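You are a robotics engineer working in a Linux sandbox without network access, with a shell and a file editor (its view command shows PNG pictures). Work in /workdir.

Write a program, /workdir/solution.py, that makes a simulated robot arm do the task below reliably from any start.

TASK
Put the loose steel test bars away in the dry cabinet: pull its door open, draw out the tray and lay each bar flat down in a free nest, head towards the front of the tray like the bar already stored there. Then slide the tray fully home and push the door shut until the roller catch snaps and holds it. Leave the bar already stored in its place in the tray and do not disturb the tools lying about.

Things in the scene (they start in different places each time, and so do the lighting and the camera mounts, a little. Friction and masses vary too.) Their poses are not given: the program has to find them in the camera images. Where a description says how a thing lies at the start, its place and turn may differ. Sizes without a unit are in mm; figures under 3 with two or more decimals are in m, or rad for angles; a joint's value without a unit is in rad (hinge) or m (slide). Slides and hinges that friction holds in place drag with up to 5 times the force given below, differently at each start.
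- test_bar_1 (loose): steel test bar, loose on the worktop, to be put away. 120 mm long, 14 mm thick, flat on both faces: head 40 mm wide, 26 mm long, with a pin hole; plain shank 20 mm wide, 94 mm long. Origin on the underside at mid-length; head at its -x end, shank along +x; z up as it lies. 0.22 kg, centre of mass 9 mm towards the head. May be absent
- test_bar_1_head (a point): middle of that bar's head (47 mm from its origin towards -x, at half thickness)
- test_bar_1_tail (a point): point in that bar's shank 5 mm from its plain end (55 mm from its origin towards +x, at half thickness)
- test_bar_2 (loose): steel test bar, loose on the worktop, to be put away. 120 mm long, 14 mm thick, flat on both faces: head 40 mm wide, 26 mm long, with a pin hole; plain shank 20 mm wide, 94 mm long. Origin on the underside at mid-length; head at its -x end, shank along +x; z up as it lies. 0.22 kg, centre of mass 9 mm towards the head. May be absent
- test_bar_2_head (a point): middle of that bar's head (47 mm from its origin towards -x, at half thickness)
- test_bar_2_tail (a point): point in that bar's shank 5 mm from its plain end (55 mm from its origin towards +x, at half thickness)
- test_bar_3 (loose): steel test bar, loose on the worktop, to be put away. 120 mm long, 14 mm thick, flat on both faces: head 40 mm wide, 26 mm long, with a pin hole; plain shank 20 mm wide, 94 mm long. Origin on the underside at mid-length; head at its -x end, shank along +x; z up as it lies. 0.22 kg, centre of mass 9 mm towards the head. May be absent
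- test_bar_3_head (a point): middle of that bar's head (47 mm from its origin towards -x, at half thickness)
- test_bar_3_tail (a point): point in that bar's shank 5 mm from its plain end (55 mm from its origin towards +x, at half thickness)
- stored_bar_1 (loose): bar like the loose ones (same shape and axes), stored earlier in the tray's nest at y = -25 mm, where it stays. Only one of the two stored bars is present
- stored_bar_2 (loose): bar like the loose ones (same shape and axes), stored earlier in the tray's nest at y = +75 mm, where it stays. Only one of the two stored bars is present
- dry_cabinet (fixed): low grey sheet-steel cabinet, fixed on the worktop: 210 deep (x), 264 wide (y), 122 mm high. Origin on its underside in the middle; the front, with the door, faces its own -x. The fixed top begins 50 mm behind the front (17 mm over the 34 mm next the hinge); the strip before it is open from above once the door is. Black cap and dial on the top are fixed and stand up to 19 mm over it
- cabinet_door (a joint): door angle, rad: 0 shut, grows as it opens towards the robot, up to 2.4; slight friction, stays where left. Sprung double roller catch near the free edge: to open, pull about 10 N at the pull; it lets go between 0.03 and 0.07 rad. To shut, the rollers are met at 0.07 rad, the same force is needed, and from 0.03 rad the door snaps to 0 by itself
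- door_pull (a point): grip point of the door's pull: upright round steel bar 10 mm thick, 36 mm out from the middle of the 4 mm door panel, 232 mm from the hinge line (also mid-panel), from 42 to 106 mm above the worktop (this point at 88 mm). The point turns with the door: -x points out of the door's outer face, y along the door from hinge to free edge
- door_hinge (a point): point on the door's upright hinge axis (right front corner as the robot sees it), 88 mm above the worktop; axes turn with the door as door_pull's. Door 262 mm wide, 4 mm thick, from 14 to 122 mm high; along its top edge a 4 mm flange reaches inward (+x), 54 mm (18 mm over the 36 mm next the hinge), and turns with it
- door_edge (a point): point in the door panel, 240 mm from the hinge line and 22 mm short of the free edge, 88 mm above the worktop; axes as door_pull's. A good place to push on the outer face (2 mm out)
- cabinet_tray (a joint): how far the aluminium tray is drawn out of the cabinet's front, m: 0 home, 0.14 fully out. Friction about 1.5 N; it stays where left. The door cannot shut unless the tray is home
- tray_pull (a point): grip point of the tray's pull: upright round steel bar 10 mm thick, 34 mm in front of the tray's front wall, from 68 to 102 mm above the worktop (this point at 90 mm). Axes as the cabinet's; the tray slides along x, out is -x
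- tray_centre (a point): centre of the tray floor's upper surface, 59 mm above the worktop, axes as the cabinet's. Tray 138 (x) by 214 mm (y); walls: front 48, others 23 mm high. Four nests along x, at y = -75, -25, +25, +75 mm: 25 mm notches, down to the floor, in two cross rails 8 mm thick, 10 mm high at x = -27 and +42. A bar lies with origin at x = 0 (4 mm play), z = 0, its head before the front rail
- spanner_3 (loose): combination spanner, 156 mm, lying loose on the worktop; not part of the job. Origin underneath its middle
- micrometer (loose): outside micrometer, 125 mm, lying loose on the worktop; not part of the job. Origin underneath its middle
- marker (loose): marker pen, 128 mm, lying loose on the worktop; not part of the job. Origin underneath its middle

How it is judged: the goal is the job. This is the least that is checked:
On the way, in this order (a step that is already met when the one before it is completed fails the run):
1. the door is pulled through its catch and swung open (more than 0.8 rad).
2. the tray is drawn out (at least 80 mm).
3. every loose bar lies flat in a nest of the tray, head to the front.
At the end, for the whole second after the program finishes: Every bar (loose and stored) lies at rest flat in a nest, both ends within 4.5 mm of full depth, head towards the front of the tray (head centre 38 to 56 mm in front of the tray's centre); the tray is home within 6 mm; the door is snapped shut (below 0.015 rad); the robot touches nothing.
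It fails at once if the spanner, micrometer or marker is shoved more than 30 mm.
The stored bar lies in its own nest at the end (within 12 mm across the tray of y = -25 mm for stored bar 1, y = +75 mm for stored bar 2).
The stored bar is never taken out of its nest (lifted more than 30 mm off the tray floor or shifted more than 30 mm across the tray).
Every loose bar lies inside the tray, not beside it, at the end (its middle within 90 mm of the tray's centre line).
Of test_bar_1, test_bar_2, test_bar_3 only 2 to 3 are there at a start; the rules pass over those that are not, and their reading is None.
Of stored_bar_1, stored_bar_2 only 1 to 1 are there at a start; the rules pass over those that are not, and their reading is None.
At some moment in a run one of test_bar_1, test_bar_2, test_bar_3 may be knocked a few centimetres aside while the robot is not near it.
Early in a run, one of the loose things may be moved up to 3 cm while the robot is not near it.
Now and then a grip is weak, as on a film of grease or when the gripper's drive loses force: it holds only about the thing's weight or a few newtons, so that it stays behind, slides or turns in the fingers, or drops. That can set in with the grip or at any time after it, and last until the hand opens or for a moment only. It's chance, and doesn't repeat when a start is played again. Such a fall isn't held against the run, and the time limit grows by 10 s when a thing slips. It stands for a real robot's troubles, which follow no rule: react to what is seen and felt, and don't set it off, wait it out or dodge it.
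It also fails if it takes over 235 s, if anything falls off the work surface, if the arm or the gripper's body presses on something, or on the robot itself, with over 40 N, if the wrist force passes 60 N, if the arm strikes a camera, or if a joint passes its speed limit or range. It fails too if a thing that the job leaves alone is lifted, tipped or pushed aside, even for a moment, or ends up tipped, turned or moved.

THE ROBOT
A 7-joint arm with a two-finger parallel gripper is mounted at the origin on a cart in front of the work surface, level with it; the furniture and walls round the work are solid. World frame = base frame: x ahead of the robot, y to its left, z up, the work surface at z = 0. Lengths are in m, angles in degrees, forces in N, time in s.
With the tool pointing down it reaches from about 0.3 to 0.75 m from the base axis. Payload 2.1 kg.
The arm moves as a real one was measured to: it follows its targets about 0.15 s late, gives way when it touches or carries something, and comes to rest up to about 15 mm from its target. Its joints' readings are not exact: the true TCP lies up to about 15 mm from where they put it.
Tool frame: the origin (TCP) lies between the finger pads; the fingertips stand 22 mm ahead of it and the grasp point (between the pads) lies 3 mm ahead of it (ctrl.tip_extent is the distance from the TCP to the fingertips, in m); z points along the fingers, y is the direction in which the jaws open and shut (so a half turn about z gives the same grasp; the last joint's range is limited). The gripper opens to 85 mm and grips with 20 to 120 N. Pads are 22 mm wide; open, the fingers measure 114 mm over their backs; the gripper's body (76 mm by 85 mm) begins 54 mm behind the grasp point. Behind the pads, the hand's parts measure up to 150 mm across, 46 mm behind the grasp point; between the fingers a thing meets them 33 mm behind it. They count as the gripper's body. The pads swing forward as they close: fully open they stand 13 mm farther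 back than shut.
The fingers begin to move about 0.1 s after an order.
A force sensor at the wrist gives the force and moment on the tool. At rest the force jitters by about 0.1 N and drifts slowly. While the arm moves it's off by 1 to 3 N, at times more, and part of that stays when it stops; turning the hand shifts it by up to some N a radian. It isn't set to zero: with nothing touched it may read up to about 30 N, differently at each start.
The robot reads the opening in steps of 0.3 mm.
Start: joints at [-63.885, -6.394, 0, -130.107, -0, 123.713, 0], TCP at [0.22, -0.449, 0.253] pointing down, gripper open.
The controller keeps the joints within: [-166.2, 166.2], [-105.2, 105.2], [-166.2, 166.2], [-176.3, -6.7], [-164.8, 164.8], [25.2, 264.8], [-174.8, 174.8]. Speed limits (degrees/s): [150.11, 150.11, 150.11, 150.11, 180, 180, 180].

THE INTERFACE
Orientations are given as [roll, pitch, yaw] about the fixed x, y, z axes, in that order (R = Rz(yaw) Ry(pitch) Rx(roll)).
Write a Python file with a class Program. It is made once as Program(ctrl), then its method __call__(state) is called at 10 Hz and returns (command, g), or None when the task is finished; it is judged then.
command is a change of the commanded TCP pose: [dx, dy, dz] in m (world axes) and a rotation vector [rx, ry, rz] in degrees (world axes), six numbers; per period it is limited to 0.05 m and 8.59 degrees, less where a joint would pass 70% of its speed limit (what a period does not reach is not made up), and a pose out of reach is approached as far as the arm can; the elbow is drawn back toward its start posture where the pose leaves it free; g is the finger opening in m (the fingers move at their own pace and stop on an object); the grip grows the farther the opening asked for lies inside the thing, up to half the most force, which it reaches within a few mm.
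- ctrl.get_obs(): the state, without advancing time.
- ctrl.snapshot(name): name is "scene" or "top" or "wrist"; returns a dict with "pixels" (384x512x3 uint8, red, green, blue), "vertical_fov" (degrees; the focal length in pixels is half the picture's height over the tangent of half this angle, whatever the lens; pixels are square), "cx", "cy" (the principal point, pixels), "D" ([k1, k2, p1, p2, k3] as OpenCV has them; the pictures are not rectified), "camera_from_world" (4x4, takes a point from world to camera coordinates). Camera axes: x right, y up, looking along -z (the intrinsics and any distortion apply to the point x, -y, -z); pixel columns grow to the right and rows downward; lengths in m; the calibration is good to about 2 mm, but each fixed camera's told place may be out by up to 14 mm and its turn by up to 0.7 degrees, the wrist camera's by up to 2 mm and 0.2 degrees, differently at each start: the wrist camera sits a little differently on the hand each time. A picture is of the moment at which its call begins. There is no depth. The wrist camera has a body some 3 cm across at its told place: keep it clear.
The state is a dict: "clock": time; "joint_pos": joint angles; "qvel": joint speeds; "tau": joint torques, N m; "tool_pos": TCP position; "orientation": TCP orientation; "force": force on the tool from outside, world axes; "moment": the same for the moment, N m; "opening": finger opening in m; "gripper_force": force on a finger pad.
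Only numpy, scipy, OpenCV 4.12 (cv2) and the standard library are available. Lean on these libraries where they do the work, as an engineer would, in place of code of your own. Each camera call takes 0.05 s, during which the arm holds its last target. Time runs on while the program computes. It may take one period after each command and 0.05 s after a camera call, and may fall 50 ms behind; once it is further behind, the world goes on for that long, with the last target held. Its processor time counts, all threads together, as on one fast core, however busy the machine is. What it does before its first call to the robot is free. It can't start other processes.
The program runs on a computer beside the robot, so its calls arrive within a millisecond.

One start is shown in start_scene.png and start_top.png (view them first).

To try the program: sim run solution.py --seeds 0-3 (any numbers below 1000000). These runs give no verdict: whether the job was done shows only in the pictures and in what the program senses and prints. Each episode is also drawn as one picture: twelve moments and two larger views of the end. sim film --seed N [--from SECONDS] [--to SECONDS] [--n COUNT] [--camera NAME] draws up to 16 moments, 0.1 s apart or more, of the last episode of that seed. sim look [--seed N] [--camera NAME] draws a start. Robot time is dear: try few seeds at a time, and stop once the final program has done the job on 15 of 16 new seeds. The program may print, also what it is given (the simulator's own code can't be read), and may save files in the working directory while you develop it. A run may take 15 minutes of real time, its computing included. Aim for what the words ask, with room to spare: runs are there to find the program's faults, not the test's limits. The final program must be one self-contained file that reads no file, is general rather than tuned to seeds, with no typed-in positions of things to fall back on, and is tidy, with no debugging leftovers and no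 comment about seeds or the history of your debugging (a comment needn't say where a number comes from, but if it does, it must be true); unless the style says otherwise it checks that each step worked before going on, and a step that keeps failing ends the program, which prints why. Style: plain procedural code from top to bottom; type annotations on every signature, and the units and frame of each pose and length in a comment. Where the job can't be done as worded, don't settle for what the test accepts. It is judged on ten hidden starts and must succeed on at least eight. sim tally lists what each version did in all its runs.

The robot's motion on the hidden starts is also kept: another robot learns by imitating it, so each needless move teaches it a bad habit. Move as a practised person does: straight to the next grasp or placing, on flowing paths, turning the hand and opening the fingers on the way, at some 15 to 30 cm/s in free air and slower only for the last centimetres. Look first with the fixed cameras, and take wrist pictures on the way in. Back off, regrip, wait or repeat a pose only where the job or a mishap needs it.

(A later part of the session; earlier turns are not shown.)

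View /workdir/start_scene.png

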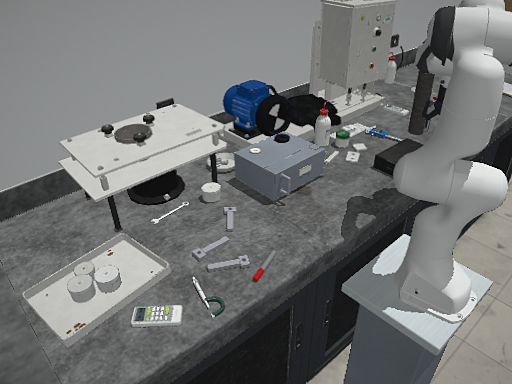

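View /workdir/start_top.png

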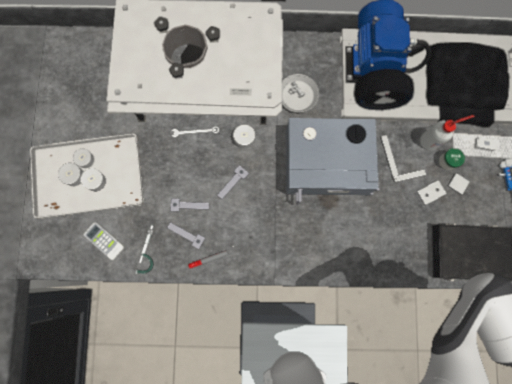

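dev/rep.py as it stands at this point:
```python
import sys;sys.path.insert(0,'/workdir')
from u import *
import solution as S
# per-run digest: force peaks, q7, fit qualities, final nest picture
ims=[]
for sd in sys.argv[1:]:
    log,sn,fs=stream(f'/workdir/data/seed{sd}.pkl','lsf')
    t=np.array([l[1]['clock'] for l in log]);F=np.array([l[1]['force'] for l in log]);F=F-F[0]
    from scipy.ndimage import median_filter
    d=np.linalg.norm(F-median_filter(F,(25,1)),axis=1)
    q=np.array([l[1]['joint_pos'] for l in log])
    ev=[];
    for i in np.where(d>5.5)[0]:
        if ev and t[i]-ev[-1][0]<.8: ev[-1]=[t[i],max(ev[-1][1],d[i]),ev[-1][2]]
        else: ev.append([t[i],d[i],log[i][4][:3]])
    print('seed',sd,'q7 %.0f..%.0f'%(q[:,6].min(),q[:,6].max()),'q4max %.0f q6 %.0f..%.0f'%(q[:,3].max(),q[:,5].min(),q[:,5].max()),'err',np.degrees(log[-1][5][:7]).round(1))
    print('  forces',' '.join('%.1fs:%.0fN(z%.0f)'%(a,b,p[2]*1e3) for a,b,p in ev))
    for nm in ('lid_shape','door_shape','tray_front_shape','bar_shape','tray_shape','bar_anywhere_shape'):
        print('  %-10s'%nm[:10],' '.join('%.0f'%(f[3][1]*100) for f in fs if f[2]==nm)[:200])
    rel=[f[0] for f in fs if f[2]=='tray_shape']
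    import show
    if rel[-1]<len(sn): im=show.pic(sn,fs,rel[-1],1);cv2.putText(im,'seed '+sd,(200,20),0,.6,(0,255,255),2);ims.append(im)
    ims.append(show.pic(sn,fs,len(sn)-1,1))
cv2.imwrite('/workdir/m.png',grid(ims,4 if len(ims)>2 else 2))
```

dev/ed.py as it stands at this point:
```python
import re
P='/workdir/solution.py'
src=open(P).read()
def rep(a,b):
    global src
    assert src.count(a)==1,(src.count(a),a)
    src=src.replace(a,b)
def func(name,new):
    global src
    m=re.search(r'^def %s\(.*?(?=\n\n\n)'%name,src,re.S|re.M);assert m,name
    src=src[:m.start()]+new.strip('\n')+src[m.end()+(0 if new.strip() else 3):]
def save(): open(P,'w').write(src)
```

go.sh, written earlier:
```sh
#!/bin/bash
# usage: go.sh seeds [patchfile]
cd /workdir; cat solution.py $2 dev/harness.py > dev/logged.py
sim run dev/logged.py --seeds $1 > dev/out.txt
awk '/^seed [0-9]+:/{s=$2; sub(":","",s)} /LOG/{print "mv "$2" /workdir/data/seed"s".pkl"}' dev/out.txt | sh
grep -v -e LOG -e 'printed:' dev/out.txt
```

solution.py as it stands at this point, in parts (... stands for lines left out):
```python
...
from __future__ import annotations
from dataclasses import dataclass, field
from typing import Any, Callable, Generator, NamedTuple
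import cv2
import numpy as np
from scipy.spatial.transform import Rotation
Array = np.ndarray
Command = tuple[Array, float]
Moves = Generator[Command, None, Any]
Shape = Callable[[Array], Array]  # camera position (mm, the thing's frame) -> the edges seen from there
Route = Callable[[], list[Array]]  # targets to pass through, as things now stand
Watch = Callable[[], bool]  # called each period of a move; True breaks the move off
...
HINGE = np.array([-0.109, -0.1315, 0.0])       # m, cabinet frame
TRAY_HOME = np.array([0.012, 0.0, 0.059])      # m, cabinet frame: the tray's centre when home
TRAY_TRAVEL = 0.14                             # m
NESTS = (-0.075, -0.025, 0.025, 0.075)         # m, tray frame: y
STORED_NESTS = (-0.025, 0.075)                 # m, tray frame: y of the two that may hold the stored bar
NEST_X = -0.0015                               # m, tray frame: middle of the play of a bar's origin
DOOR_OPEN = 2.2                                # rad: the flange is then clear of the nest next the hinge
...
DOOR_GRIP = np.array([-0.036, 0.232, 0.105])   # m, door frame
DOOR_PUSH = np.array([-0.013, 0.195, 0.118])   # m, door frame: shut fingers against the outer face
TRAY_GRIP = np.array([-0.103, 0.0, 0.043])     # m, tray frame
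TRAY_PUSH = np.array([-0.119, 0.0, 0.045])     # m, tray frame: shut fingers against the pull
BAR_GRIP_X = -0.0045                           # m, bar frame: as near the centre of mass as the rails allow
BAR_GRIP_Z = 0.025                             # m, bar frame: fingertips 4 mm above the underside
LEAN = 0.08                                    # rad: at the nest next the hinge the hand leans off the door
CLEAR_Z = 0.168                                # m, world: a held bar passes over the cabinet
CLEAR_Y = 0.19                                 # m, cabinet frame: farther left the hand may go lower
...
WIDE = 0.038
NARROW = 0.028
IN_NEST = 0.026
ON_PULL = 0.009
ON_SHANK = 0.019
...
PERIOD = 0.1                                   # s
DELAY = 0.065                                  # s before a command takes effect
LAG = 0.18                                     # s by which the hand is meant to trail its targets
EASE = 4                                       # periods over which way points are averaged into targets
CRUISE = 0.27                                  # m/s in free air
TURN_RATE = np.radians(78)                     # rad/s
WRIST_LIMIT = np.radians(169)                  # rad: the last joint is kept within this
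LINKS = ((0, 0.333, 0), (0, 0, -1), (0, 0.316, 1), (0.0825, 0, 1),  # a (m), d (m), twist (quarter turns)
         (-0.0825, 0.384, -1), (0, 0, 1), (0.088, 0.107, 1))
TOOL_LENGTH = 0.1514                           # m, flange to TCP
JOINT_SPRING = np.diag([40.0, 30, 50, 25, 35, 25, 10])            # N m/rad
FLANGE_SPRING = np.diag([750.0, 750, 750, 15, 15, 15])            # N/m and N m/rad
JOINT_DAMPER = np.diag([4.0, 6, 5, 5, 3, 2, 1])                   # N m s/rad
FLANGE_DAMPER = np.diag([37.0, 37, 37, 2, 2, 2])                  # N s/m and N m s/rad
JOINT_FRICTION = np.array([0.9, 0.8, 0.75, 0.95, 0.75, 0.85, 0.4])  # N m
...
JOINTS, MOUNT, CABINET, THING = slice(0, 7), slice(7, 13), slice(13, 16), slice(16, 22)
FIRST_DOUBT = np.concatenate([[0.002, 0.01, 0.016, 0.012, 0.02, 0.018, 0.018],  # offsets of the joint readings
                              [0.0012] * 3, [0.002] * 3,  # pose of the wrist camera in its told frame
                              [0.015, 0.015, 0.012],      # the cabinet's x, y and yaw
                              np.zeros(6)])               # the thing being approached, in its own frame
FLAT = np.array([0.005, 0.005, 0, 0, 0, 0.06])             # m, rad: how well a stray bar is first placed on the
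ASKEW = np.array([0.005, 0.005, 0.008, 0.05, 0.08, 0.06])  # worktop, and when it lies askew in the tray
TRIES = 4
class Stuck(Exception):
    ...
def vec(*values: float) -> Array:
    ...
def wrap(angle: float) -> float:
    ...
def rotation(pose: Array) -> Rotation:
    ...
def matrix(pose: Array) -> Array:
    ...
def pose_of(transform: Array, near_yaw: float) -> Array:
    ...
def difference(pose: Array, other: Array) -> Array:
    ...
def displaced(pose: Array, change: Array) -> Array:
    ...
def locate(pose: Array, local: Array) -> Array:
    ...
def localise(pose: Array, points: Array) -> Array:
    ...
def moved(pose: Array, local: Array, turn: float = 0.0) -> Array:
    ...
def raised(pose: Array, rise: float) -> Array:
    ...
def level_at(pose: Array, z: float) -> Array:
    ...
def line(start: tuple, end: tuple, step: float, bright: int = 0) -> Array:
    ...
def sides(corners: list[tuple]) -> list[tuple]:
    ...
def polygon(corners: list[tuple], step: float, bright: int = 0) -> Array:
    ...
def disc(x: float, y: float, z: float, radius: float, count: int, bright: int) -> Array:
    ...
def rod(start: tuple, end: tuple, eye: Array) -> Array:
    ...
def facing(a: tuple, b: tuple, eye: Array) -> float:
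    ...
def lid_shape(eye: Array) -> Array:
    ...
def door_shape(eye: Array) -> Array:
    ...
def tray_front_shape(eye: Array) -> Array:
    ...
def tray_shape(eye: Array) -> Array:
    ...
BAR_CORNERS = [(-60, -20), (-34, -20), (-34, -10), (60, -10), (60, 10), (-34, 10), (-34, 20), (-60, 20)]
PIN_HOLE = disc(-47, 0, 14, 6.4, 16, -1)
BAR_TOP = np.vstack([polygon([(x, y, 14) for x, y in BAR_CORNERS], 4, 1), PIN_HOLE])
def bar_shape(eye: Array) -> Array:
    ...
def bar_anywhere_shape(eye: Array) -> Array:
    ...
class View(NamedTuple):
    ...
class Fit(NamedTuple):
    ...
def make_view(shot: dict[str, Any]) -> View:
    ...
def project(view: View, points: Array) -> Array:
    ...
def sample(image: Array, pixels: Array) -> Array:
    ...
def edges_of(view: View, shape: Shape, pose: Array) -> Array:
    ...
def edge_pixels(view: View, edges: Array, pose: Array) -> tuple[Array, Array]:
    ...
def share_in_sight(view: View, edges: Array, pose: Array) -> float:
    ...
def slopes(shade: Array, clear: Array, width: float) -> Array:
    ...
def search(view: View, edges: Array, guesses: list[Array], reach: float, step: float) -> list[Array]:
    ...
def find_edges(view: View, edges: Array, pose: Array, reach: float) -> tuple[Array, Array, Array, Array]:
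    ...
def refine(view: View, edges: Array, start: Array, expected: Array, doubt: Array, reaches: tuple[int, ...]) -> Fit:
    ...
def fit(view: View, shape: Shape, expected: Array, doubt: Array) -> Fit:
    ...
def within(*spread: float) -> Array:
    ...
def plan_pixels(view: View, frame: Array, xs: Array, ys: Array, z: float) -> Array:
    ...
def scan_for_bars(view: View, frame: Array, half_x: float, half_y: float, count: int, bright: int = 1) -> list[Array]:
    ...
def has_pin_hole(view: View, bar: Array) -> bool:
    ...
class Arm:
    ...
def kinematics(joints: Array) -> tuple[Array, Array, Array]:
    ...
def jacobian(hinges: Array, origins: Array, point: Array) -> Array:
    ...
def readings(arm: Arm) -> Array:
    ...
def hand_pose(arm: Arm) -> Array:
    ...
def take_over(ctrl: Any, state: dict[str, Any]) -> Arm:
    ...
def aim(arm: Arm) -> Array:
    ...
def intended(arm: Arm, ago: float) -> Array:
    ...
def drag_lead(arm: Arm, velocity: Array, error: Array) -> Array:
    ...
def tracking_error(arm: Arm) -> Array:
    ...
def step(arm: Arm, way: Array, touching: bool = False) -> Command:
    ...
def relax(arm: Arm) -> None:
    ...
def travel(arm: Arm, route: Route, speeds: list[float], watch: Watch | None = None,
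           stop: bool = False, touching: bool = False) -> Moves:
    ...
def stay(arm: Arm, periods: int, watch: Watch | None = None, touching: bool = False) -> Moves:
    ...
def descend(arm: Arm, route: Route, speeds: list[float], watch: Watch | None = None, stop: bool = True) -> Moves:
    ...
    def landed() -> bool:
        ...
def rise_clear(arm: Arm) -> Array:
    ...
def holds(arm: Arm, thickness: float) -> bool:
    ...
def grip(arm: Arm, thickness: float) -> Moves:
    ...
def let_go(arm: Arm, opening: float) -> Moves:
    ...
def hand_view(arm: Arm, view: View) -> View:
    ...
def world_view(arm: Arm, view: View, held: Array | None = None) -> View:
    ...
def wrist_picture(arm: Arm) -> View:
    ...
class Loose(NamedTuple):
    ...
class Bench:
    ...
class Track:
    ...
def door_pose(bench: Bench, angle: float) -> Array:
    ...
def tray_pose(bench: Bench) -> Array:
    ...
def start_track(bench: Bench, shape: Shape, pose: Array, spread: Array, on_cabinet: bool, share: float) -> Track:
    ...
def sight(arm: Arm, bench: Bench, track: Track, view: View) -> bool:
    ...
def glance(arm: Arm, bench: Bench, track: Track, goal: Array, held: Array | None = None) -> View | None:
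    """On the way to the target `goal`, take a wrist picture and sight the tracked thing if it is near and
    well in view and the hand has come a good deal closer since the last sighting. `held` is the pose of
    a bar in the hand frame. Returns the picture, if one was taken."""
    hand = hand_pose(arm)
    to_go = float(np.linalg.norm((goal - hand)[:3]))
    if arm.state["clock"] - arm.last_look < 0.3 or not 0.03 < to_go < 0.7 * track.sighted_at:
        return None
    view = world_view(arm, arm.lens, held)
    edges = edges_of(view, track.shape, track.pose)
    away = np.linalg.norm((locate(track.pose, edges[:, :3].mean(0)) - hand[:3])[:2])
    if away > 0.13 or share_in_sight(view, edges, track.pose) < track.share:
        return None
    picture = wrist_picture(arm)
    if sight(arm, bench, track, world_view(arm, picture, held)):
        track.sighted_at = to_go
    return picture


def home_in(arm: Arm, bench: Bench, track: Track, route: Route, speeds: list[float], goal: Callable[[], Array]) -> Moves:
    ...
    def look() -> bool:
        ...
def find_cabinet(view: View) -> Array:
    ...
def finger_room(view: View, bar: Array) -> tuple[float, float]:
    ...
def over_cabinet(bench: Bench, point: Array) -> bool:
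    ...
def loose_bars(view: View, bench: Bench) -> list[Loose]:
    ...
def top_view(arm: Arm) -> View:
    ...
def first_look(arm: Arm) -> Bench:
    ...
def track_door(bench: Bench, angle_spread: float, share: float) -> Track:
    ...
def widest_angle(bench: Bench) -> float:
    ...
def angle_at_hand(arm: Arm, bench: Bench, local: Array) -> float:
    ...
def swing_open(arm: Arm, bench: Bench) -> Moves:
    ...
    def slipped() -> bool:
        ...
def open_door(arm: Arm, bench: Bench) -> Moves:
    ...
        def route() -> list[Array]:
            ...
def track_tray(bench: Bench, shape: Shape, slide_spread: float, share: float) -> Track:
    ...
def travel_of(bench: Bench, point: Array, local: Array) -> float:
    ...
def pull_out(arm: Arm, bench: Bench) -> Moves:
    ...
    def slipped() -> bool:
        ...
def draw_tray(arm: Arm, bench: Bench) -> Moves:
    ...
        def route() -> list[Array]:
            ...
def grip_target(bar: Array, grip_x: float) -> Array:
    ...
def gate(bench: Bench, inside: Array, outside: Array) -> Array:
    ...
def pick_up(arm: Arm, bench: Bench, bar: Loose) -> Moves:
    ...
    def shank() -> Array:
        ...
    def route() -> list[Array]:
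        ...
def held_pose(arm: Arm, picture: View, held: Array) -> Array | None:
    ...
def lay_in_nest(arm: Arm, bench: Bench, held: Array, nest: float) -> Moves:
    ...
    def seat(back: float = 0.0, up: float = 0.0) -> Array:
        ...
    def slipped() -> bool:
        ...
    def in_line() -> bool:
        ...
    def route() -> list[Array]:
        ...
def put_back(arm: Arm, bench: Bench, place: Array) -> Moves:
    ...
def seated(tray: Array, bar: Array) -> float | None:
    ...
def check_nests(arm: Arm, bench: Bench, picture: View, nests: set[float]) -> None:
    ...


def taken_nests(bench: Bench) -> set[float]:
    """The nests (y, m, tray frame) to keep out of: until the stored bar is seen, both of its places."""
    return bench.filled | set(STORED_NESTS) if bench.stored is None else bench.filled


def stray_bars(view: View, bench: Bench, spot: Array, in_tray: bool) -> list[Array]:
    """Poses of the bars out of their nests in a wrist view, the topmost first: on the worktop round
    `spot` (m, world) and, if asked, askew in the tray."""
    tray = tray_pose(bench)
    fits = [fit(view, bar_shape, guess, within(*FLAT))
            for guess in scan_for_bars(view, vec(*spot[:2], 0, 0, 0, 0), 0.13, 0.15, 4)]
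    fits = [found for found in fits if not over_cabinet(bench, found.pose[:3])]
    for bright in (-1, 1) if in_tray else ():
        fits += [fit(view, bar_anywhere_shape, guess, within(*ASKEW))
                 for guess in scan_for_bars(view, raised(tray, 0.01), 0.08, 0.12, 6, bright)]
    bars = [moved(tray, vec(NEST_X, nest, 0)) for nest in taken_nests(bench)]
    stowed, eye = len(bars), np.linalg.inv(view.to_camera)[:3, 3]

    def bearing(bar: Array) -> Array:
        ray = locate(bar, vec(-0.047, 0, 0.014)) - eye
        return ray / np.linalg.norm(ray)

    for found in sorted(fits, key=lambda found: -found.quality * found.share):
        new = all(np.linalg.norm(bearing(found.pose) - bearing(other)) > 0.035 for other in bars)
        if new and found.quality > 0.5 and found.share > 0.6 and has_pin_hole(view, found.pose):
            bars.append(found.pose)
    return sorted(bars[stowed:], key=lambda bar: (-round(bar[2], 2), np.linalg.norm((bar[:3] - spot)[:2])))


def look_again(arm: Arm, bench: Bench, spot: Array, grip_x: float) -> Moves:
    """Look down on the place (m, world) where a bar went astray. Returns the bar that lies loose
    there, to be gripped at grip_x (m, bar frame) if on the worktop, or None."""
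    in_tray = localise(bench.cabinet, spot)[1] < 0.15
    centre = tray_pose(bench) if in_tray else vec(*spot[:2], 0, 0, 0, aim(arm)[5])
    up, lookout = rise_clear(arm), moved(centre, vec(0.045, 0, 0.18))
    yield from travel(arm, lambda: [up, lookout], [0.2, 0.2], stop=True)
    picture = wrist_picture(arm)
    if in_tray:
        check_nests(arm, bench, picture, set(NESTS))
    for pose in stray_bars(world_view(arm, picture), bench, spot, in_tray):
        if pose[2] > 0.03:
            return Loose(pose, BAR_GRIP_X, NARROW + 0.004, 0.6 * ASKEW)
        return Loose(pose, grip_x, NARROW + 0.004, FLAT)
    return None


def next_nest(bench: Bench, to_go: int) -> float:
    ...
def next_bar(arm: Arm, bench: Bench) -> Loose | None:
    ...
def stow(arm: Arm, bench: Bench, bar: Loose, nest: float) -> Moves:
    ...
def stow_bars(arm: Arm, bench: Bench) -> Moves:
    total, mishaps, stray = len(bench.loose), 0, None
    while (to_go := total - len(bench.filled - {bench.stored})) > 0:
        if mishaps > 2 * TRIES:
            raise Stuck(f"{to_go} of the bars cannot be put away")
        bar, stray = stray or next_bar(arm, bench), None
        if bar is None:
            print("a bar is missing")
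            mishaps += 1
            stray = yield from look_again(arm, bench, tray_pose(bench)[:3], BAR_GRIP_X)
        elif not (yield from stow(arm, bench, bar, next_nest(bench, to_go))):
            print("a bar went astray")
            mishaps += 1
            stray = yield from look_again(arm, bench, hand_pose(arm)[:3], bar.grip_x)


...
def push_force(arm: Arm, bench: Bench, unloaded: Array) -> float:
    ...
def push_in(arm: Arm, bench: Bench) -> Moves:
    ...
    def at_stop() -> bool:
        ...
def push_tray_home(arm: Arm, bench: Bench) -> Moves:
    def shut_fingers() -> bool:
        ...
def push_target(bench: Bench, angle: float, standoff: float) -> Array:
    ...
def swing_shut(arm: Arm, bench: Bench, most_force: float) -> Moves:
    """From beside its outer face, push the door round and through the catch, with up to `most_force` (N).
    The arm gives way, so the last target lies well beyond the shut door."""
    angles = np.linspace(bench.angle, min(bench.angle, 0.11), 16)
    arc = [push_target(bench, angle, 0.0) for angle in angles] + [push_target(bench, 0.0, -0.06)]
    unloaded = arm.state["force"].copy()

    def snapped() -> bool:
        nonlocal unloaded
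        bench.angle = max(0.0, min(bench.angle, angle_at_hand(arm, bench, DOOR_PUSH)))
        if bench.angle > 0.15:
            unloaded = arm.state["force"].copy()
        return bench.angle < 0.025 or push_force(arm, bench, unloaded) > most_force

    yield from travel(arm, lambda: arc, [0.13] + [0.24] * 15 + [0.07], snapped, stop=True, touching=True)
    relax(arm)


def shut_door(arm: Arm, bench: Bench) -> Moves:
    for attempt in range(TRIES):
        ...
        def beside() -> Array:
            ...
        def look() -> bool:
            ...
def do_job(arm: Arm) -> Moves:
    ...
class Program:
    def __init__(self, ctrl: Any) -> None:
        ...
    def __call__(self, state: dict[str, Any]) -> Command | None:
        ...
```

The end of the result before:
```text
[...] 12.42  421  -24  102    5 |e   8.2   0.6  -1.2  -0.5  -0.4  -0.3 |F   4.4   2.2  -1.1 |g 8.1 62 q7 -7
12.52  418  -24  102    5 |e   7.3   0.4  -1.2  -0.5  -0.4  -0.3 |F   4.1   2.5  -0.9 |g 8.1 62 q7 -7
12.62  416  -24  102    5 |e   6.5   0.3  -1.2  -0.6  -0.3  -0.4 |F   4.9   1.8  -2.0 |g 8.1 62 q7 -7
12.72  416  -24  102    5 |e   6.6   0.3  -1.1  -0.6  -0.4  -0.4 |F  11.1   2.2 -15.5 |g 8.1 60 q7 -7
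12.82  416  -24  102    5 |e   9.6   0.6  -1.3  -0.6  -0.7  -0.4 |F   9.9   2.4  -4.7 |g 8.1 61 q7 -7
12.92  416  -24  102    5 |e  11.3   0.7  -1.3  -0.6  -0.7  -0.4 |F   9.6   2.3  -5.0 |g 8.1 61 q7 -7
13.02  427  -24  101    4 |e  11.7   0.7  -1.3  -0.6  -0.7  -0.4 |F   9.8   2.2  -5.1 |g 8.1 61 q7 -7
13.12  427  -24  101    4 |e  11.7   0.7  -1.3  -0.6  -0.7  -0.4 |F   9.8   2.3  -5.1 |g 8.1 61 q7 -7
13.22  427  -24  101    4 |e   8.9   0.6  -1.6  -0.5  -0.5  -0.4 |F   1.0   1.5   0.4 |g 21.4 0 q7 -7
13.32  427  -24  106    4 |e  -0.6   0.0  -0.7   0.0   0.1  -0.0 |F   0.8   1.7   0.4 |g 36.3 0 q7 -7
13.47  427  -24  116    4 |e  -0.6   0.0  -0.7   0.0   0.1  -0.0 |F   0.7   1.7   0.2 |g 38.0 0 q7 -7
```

```bash
cd /workdir/dev && sed -i 's/\[0.24\] \* 15 + \[0.07\]/[0.24] * 15 + [0.06]/' ../solution.py && cat > inject.py <<'E'

MAXBAD=14
_step=step;_first=first_look;_B=[None];_open=[0]
def first_look(arm):
    _B[0]=_first(arm);return _B[0]
def _faults(b,arm):
    h=hand_pose(arm);c=localise(b.cabinet,h[:3]);bar=holds(arm,ON_SHANK) and arm.state['gripper_force']>30;pull=holds(arm,ON_PULL) and arm.state['gripper_force']>30
    return dict(door0=pull and b.angle<1 and b.angle>0.005, door1=pull and 1<b.angle<1.5, tray=pull and b.angle>1.6 and b.out>0.05,
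      lift=bar and c[1]>.15 and h[2]>0.04, edge=bar and .10<c[1]<.14 and h[2]>.15, edge2=bar and .07<c[1]<.11 and h[2]>.15, over=bar and c[1]<.06 and h[2]>.15, low=bar and c[1]<.09 and .115<h[2]<.135 and arm.ways[-1,2]<arm.ways[-2,2], high=bar and c[1]<.09 and h[2]<.165 and arm.ways[-1,2]<arm.ways[-2,2])
def step(arm,way,touching=False):
    c,g=_step(arm,way,touching)
    if PLAN and not _open[0] and _faults(_B[0],arm)[PLAN[0]]:
        __builtins__['print']('%.1f inject'%arm.state['clock'],PLAN.pop(0)) if isinstance(__builtins__,dict) else __builtins__.print('%.1f inject'%arm.state['clock'],PLAN.pop(0));_open[0]=3
    if _open[0]: _open[0]-=1;g=arm.state['opening']+0.006 if _open[0]==2 else 0.027
    return c,g
E
(cat inject.py; echo "PLAN=['door0','door1','tray','lift','over','high']") > pa.py; ./go.sh 4 dev/pa.py
```

```text
seed 4: ran (55.78 s, 1.72 s of it while the program computed)
  peaks (forces smoothed over 0.04 s; joint_speed as a share of its limit): {'wrist_N': 24.49, 'joint_speed': 0.59}
    5.1 inject door0
    5.6 the door is not yet open (0.09 rad)
    9.8 inject door1
    10.3 the door is not yet open (1.19 rad)
    19.4 inject tray
    19.9 the tray is not yet out (83 mm)
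    28.1 inject lift
    28.4 a bar went astray
    33.8 inject over
    34.0 a bar went astray
    42.9 inject high
    43.2 a bar went astray
    54.4 done: 3 bars in the tray, tray home, door shut
seed 4 drawn, picture: /workdir/pics/film_26_4.png
1 run
```

```bash
cd /workdir/dev && python3 rep.py 4; python3 show.py 4 a 33 48
```

View /workdir/m.png

```text
seed 4 q7 -161..18 q4max -113 q6 123..152 err [-0.   0.1  0.5  0.   1.4 -0.7  0.6]
  forces 5.1s:16N(z103) 8.2s:16N(z104) 13.0s:15N(z103) 19.5s:14N(z101) 23.4s:11N(z101) 31.3s:15N(z24) 48.2s:10N(z106) 53.6s:28N(z117)
  lid_shape  61
  door_shape 70 64 74 57 68 64 52 67 71 70
  tray_front 56 63 60
  bar_shape  68 58 67 81 37 15 25 83 76 63 36 38 38 42 61 75 74 27 33 38 34
  tray_shape 67 66 85 57 62 59 86
  bar_anywhe 60 63 79 78 20 17 89 86 43 24 24 26 55 26 40 51 49 44 57 39 60 64 76 80 22 88 45 27 25 25 56 27 55 44 57 50 42 46
```

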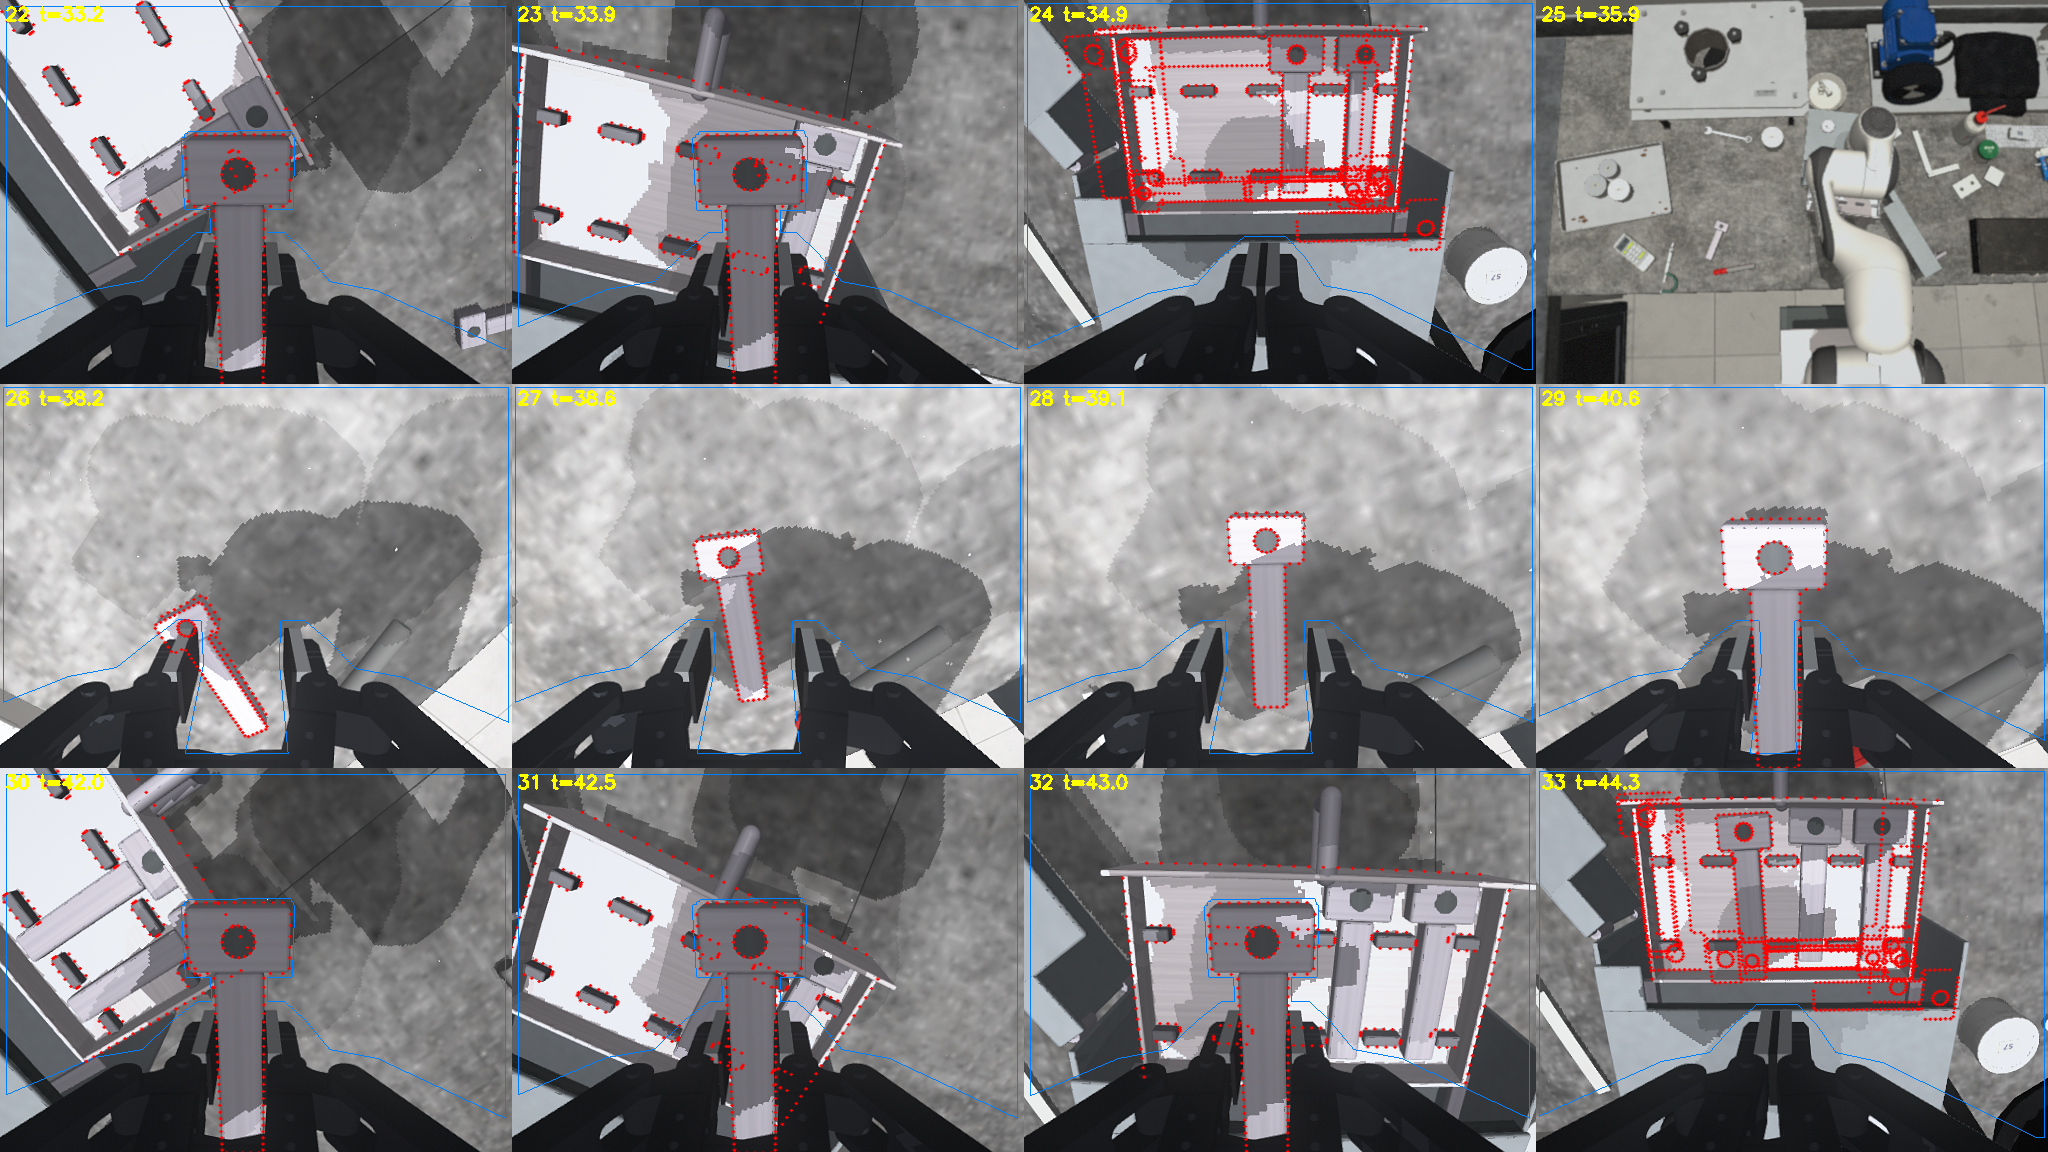

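```bash
cd /workdir/dev && python3 show.py 4 l 30.4 31.8; cat > e31.py <<'E'
from ed import *
rep('''    picture = wrist_picture(arm)
    if in_tray:
        check_nests(arm, bench, picture, set(NESTS))
''','''    picture, stowed = wrist_picture(arm), stowed_count(bench)
    if in_tray:
        check_nests(arm, bench, picture, set(NESTS))
    if stowed_count(bench) > stowed:
        return None
''')
rep('''def stray_bars(''','''def stowed_count(bench: Bench) -> int:
    """How many of the loose bars are known to lie in nests."""
    return len(bench.filled - {bench.stored})


def stray_bars(''')
rep("total - len(bench.filled - {bench.stored})","total - stowed_count(bench)")
save()
E
python3 e31.py; sed -i 's/edge=bar and .10<c\[1\]<.14/edge=bar and .0<c[1]<.17/; s/edge2=bar and .07<c\[1\]<.11/edge2=bar and .0<c[1]<.125/' inject.py; (cat inject.py; echo "PLAN=['edge2','edge','edge2']") > pa.py; ./go.sh 5 dev/pa.py
```

```text
30.42  532  233   51  144 |e   0.3  -1.3  -2.0  -0.0  -0.2  -1.0 |F   1.6   1.6  -0.9 |g 31.9 0 q7 -118
30.52  532  234   41  144 |e   0.0  -0.1   1.7   0.1   0.0  -1.5 |F   1.6   1.4   1.1 |g 31.9 0 q7 -119
30.67  532  234   33  144 |e  -0.6  -0.6   2.7   0.2   0.1  -1.1 |F   1.7   2.0  -0.3 |g 31.9 0 q7 -119
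30.77  532  234   29  144 |e  -1.0  -0.5  -1.2   0.2   0.1  -0.9 |F   1.4   1.2   0.8 |g 31.9 0 q7 -119
30.87  532  234   26  144 |e  -1.5  -0.6   0.5   0.1   0.0  -0.4 |F   1.1   1.7   0.3 |g 31.9 0 q7 -119
30.97  532  234   25  144 |e  -1.5  -0.5   0.4   0.1  -0.0  -0.1 |F   1.3   1.8  -0.7 |g 31.9 0 q7 -120
31.07  532  234   25  144 |e  -1.1  -0.3  -0.6   0.1  -0.1   0.0 |F   1.1   1.9  -0.4 |g 31.9 0 q7 -120
31.17  532  234   25  144 |e  -0.9  -0.2  -1.1   0.2  -0.2   0.0 |F   1.7   1.4  -0.1 |g 31.9 0 q7 -120
31.27  532  234   25  144 |e  -0.7  -0.2  -0.6   0.2  -0.2   0.0 |F  -0.7   0.2  13.7 |g 19.0 35 q7 -120
31.37  532  234   29  144 |e  -0.2   0.0  -0.3   0.2  -0.1   0.0 |F   1.0   1.2   1.6 |g 18.3 62 q7 -120
31.47  532  234   38  144 |e  -0.2   0.0  -0.4   0.2  -0.1   0.0 |F   1.4   1.6  -0.4 |g 18.3 62 q7 -120
31.57  532  233   52  144 |e  -0.2   0.0  -1.2   0.2  -0.1   0.0 |F   1.3   1.4  -1.6 |g 18.3 62 q7 -120
31.67  532  229   69  141 |e   0.3   0.2  -5.2   0.1  -0.1   0.0 |F   0.9   2.0  -2.4 |g 18.3 62 q7 -120
31.77  533  222   85  137 |e   1.2   0.5  -8.7   0.0  -0.0   0.0 |F   0.8   1.7  -3.1 |g 18.3 62 q7 -120
seed 5: ran (52.62 s, 3.17 s of it while the program computed)
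  peaks (forces smoothed over 0.04 s; joint_speed as a share of its limit): {'wrist_N': 15.08, 'joint_speed': 0.57}
    19.9 a bar went astray
    25.1 inject edge2
    25.3 a bar went astray
    31.8 inject edge
    32.0 a bar went astray
    32.8 a bar is missing
    36.5 a bar went astray
    39.5 a bar went astray
    42.8 a bar went astray
    46.2 a bar went astray
    49.6 a bar went astray
    50.9 stopped: 1 of the bars cannot be put away
seed 5 drawn, picture: /workdir/pics/film_27_5.png
1 run
```

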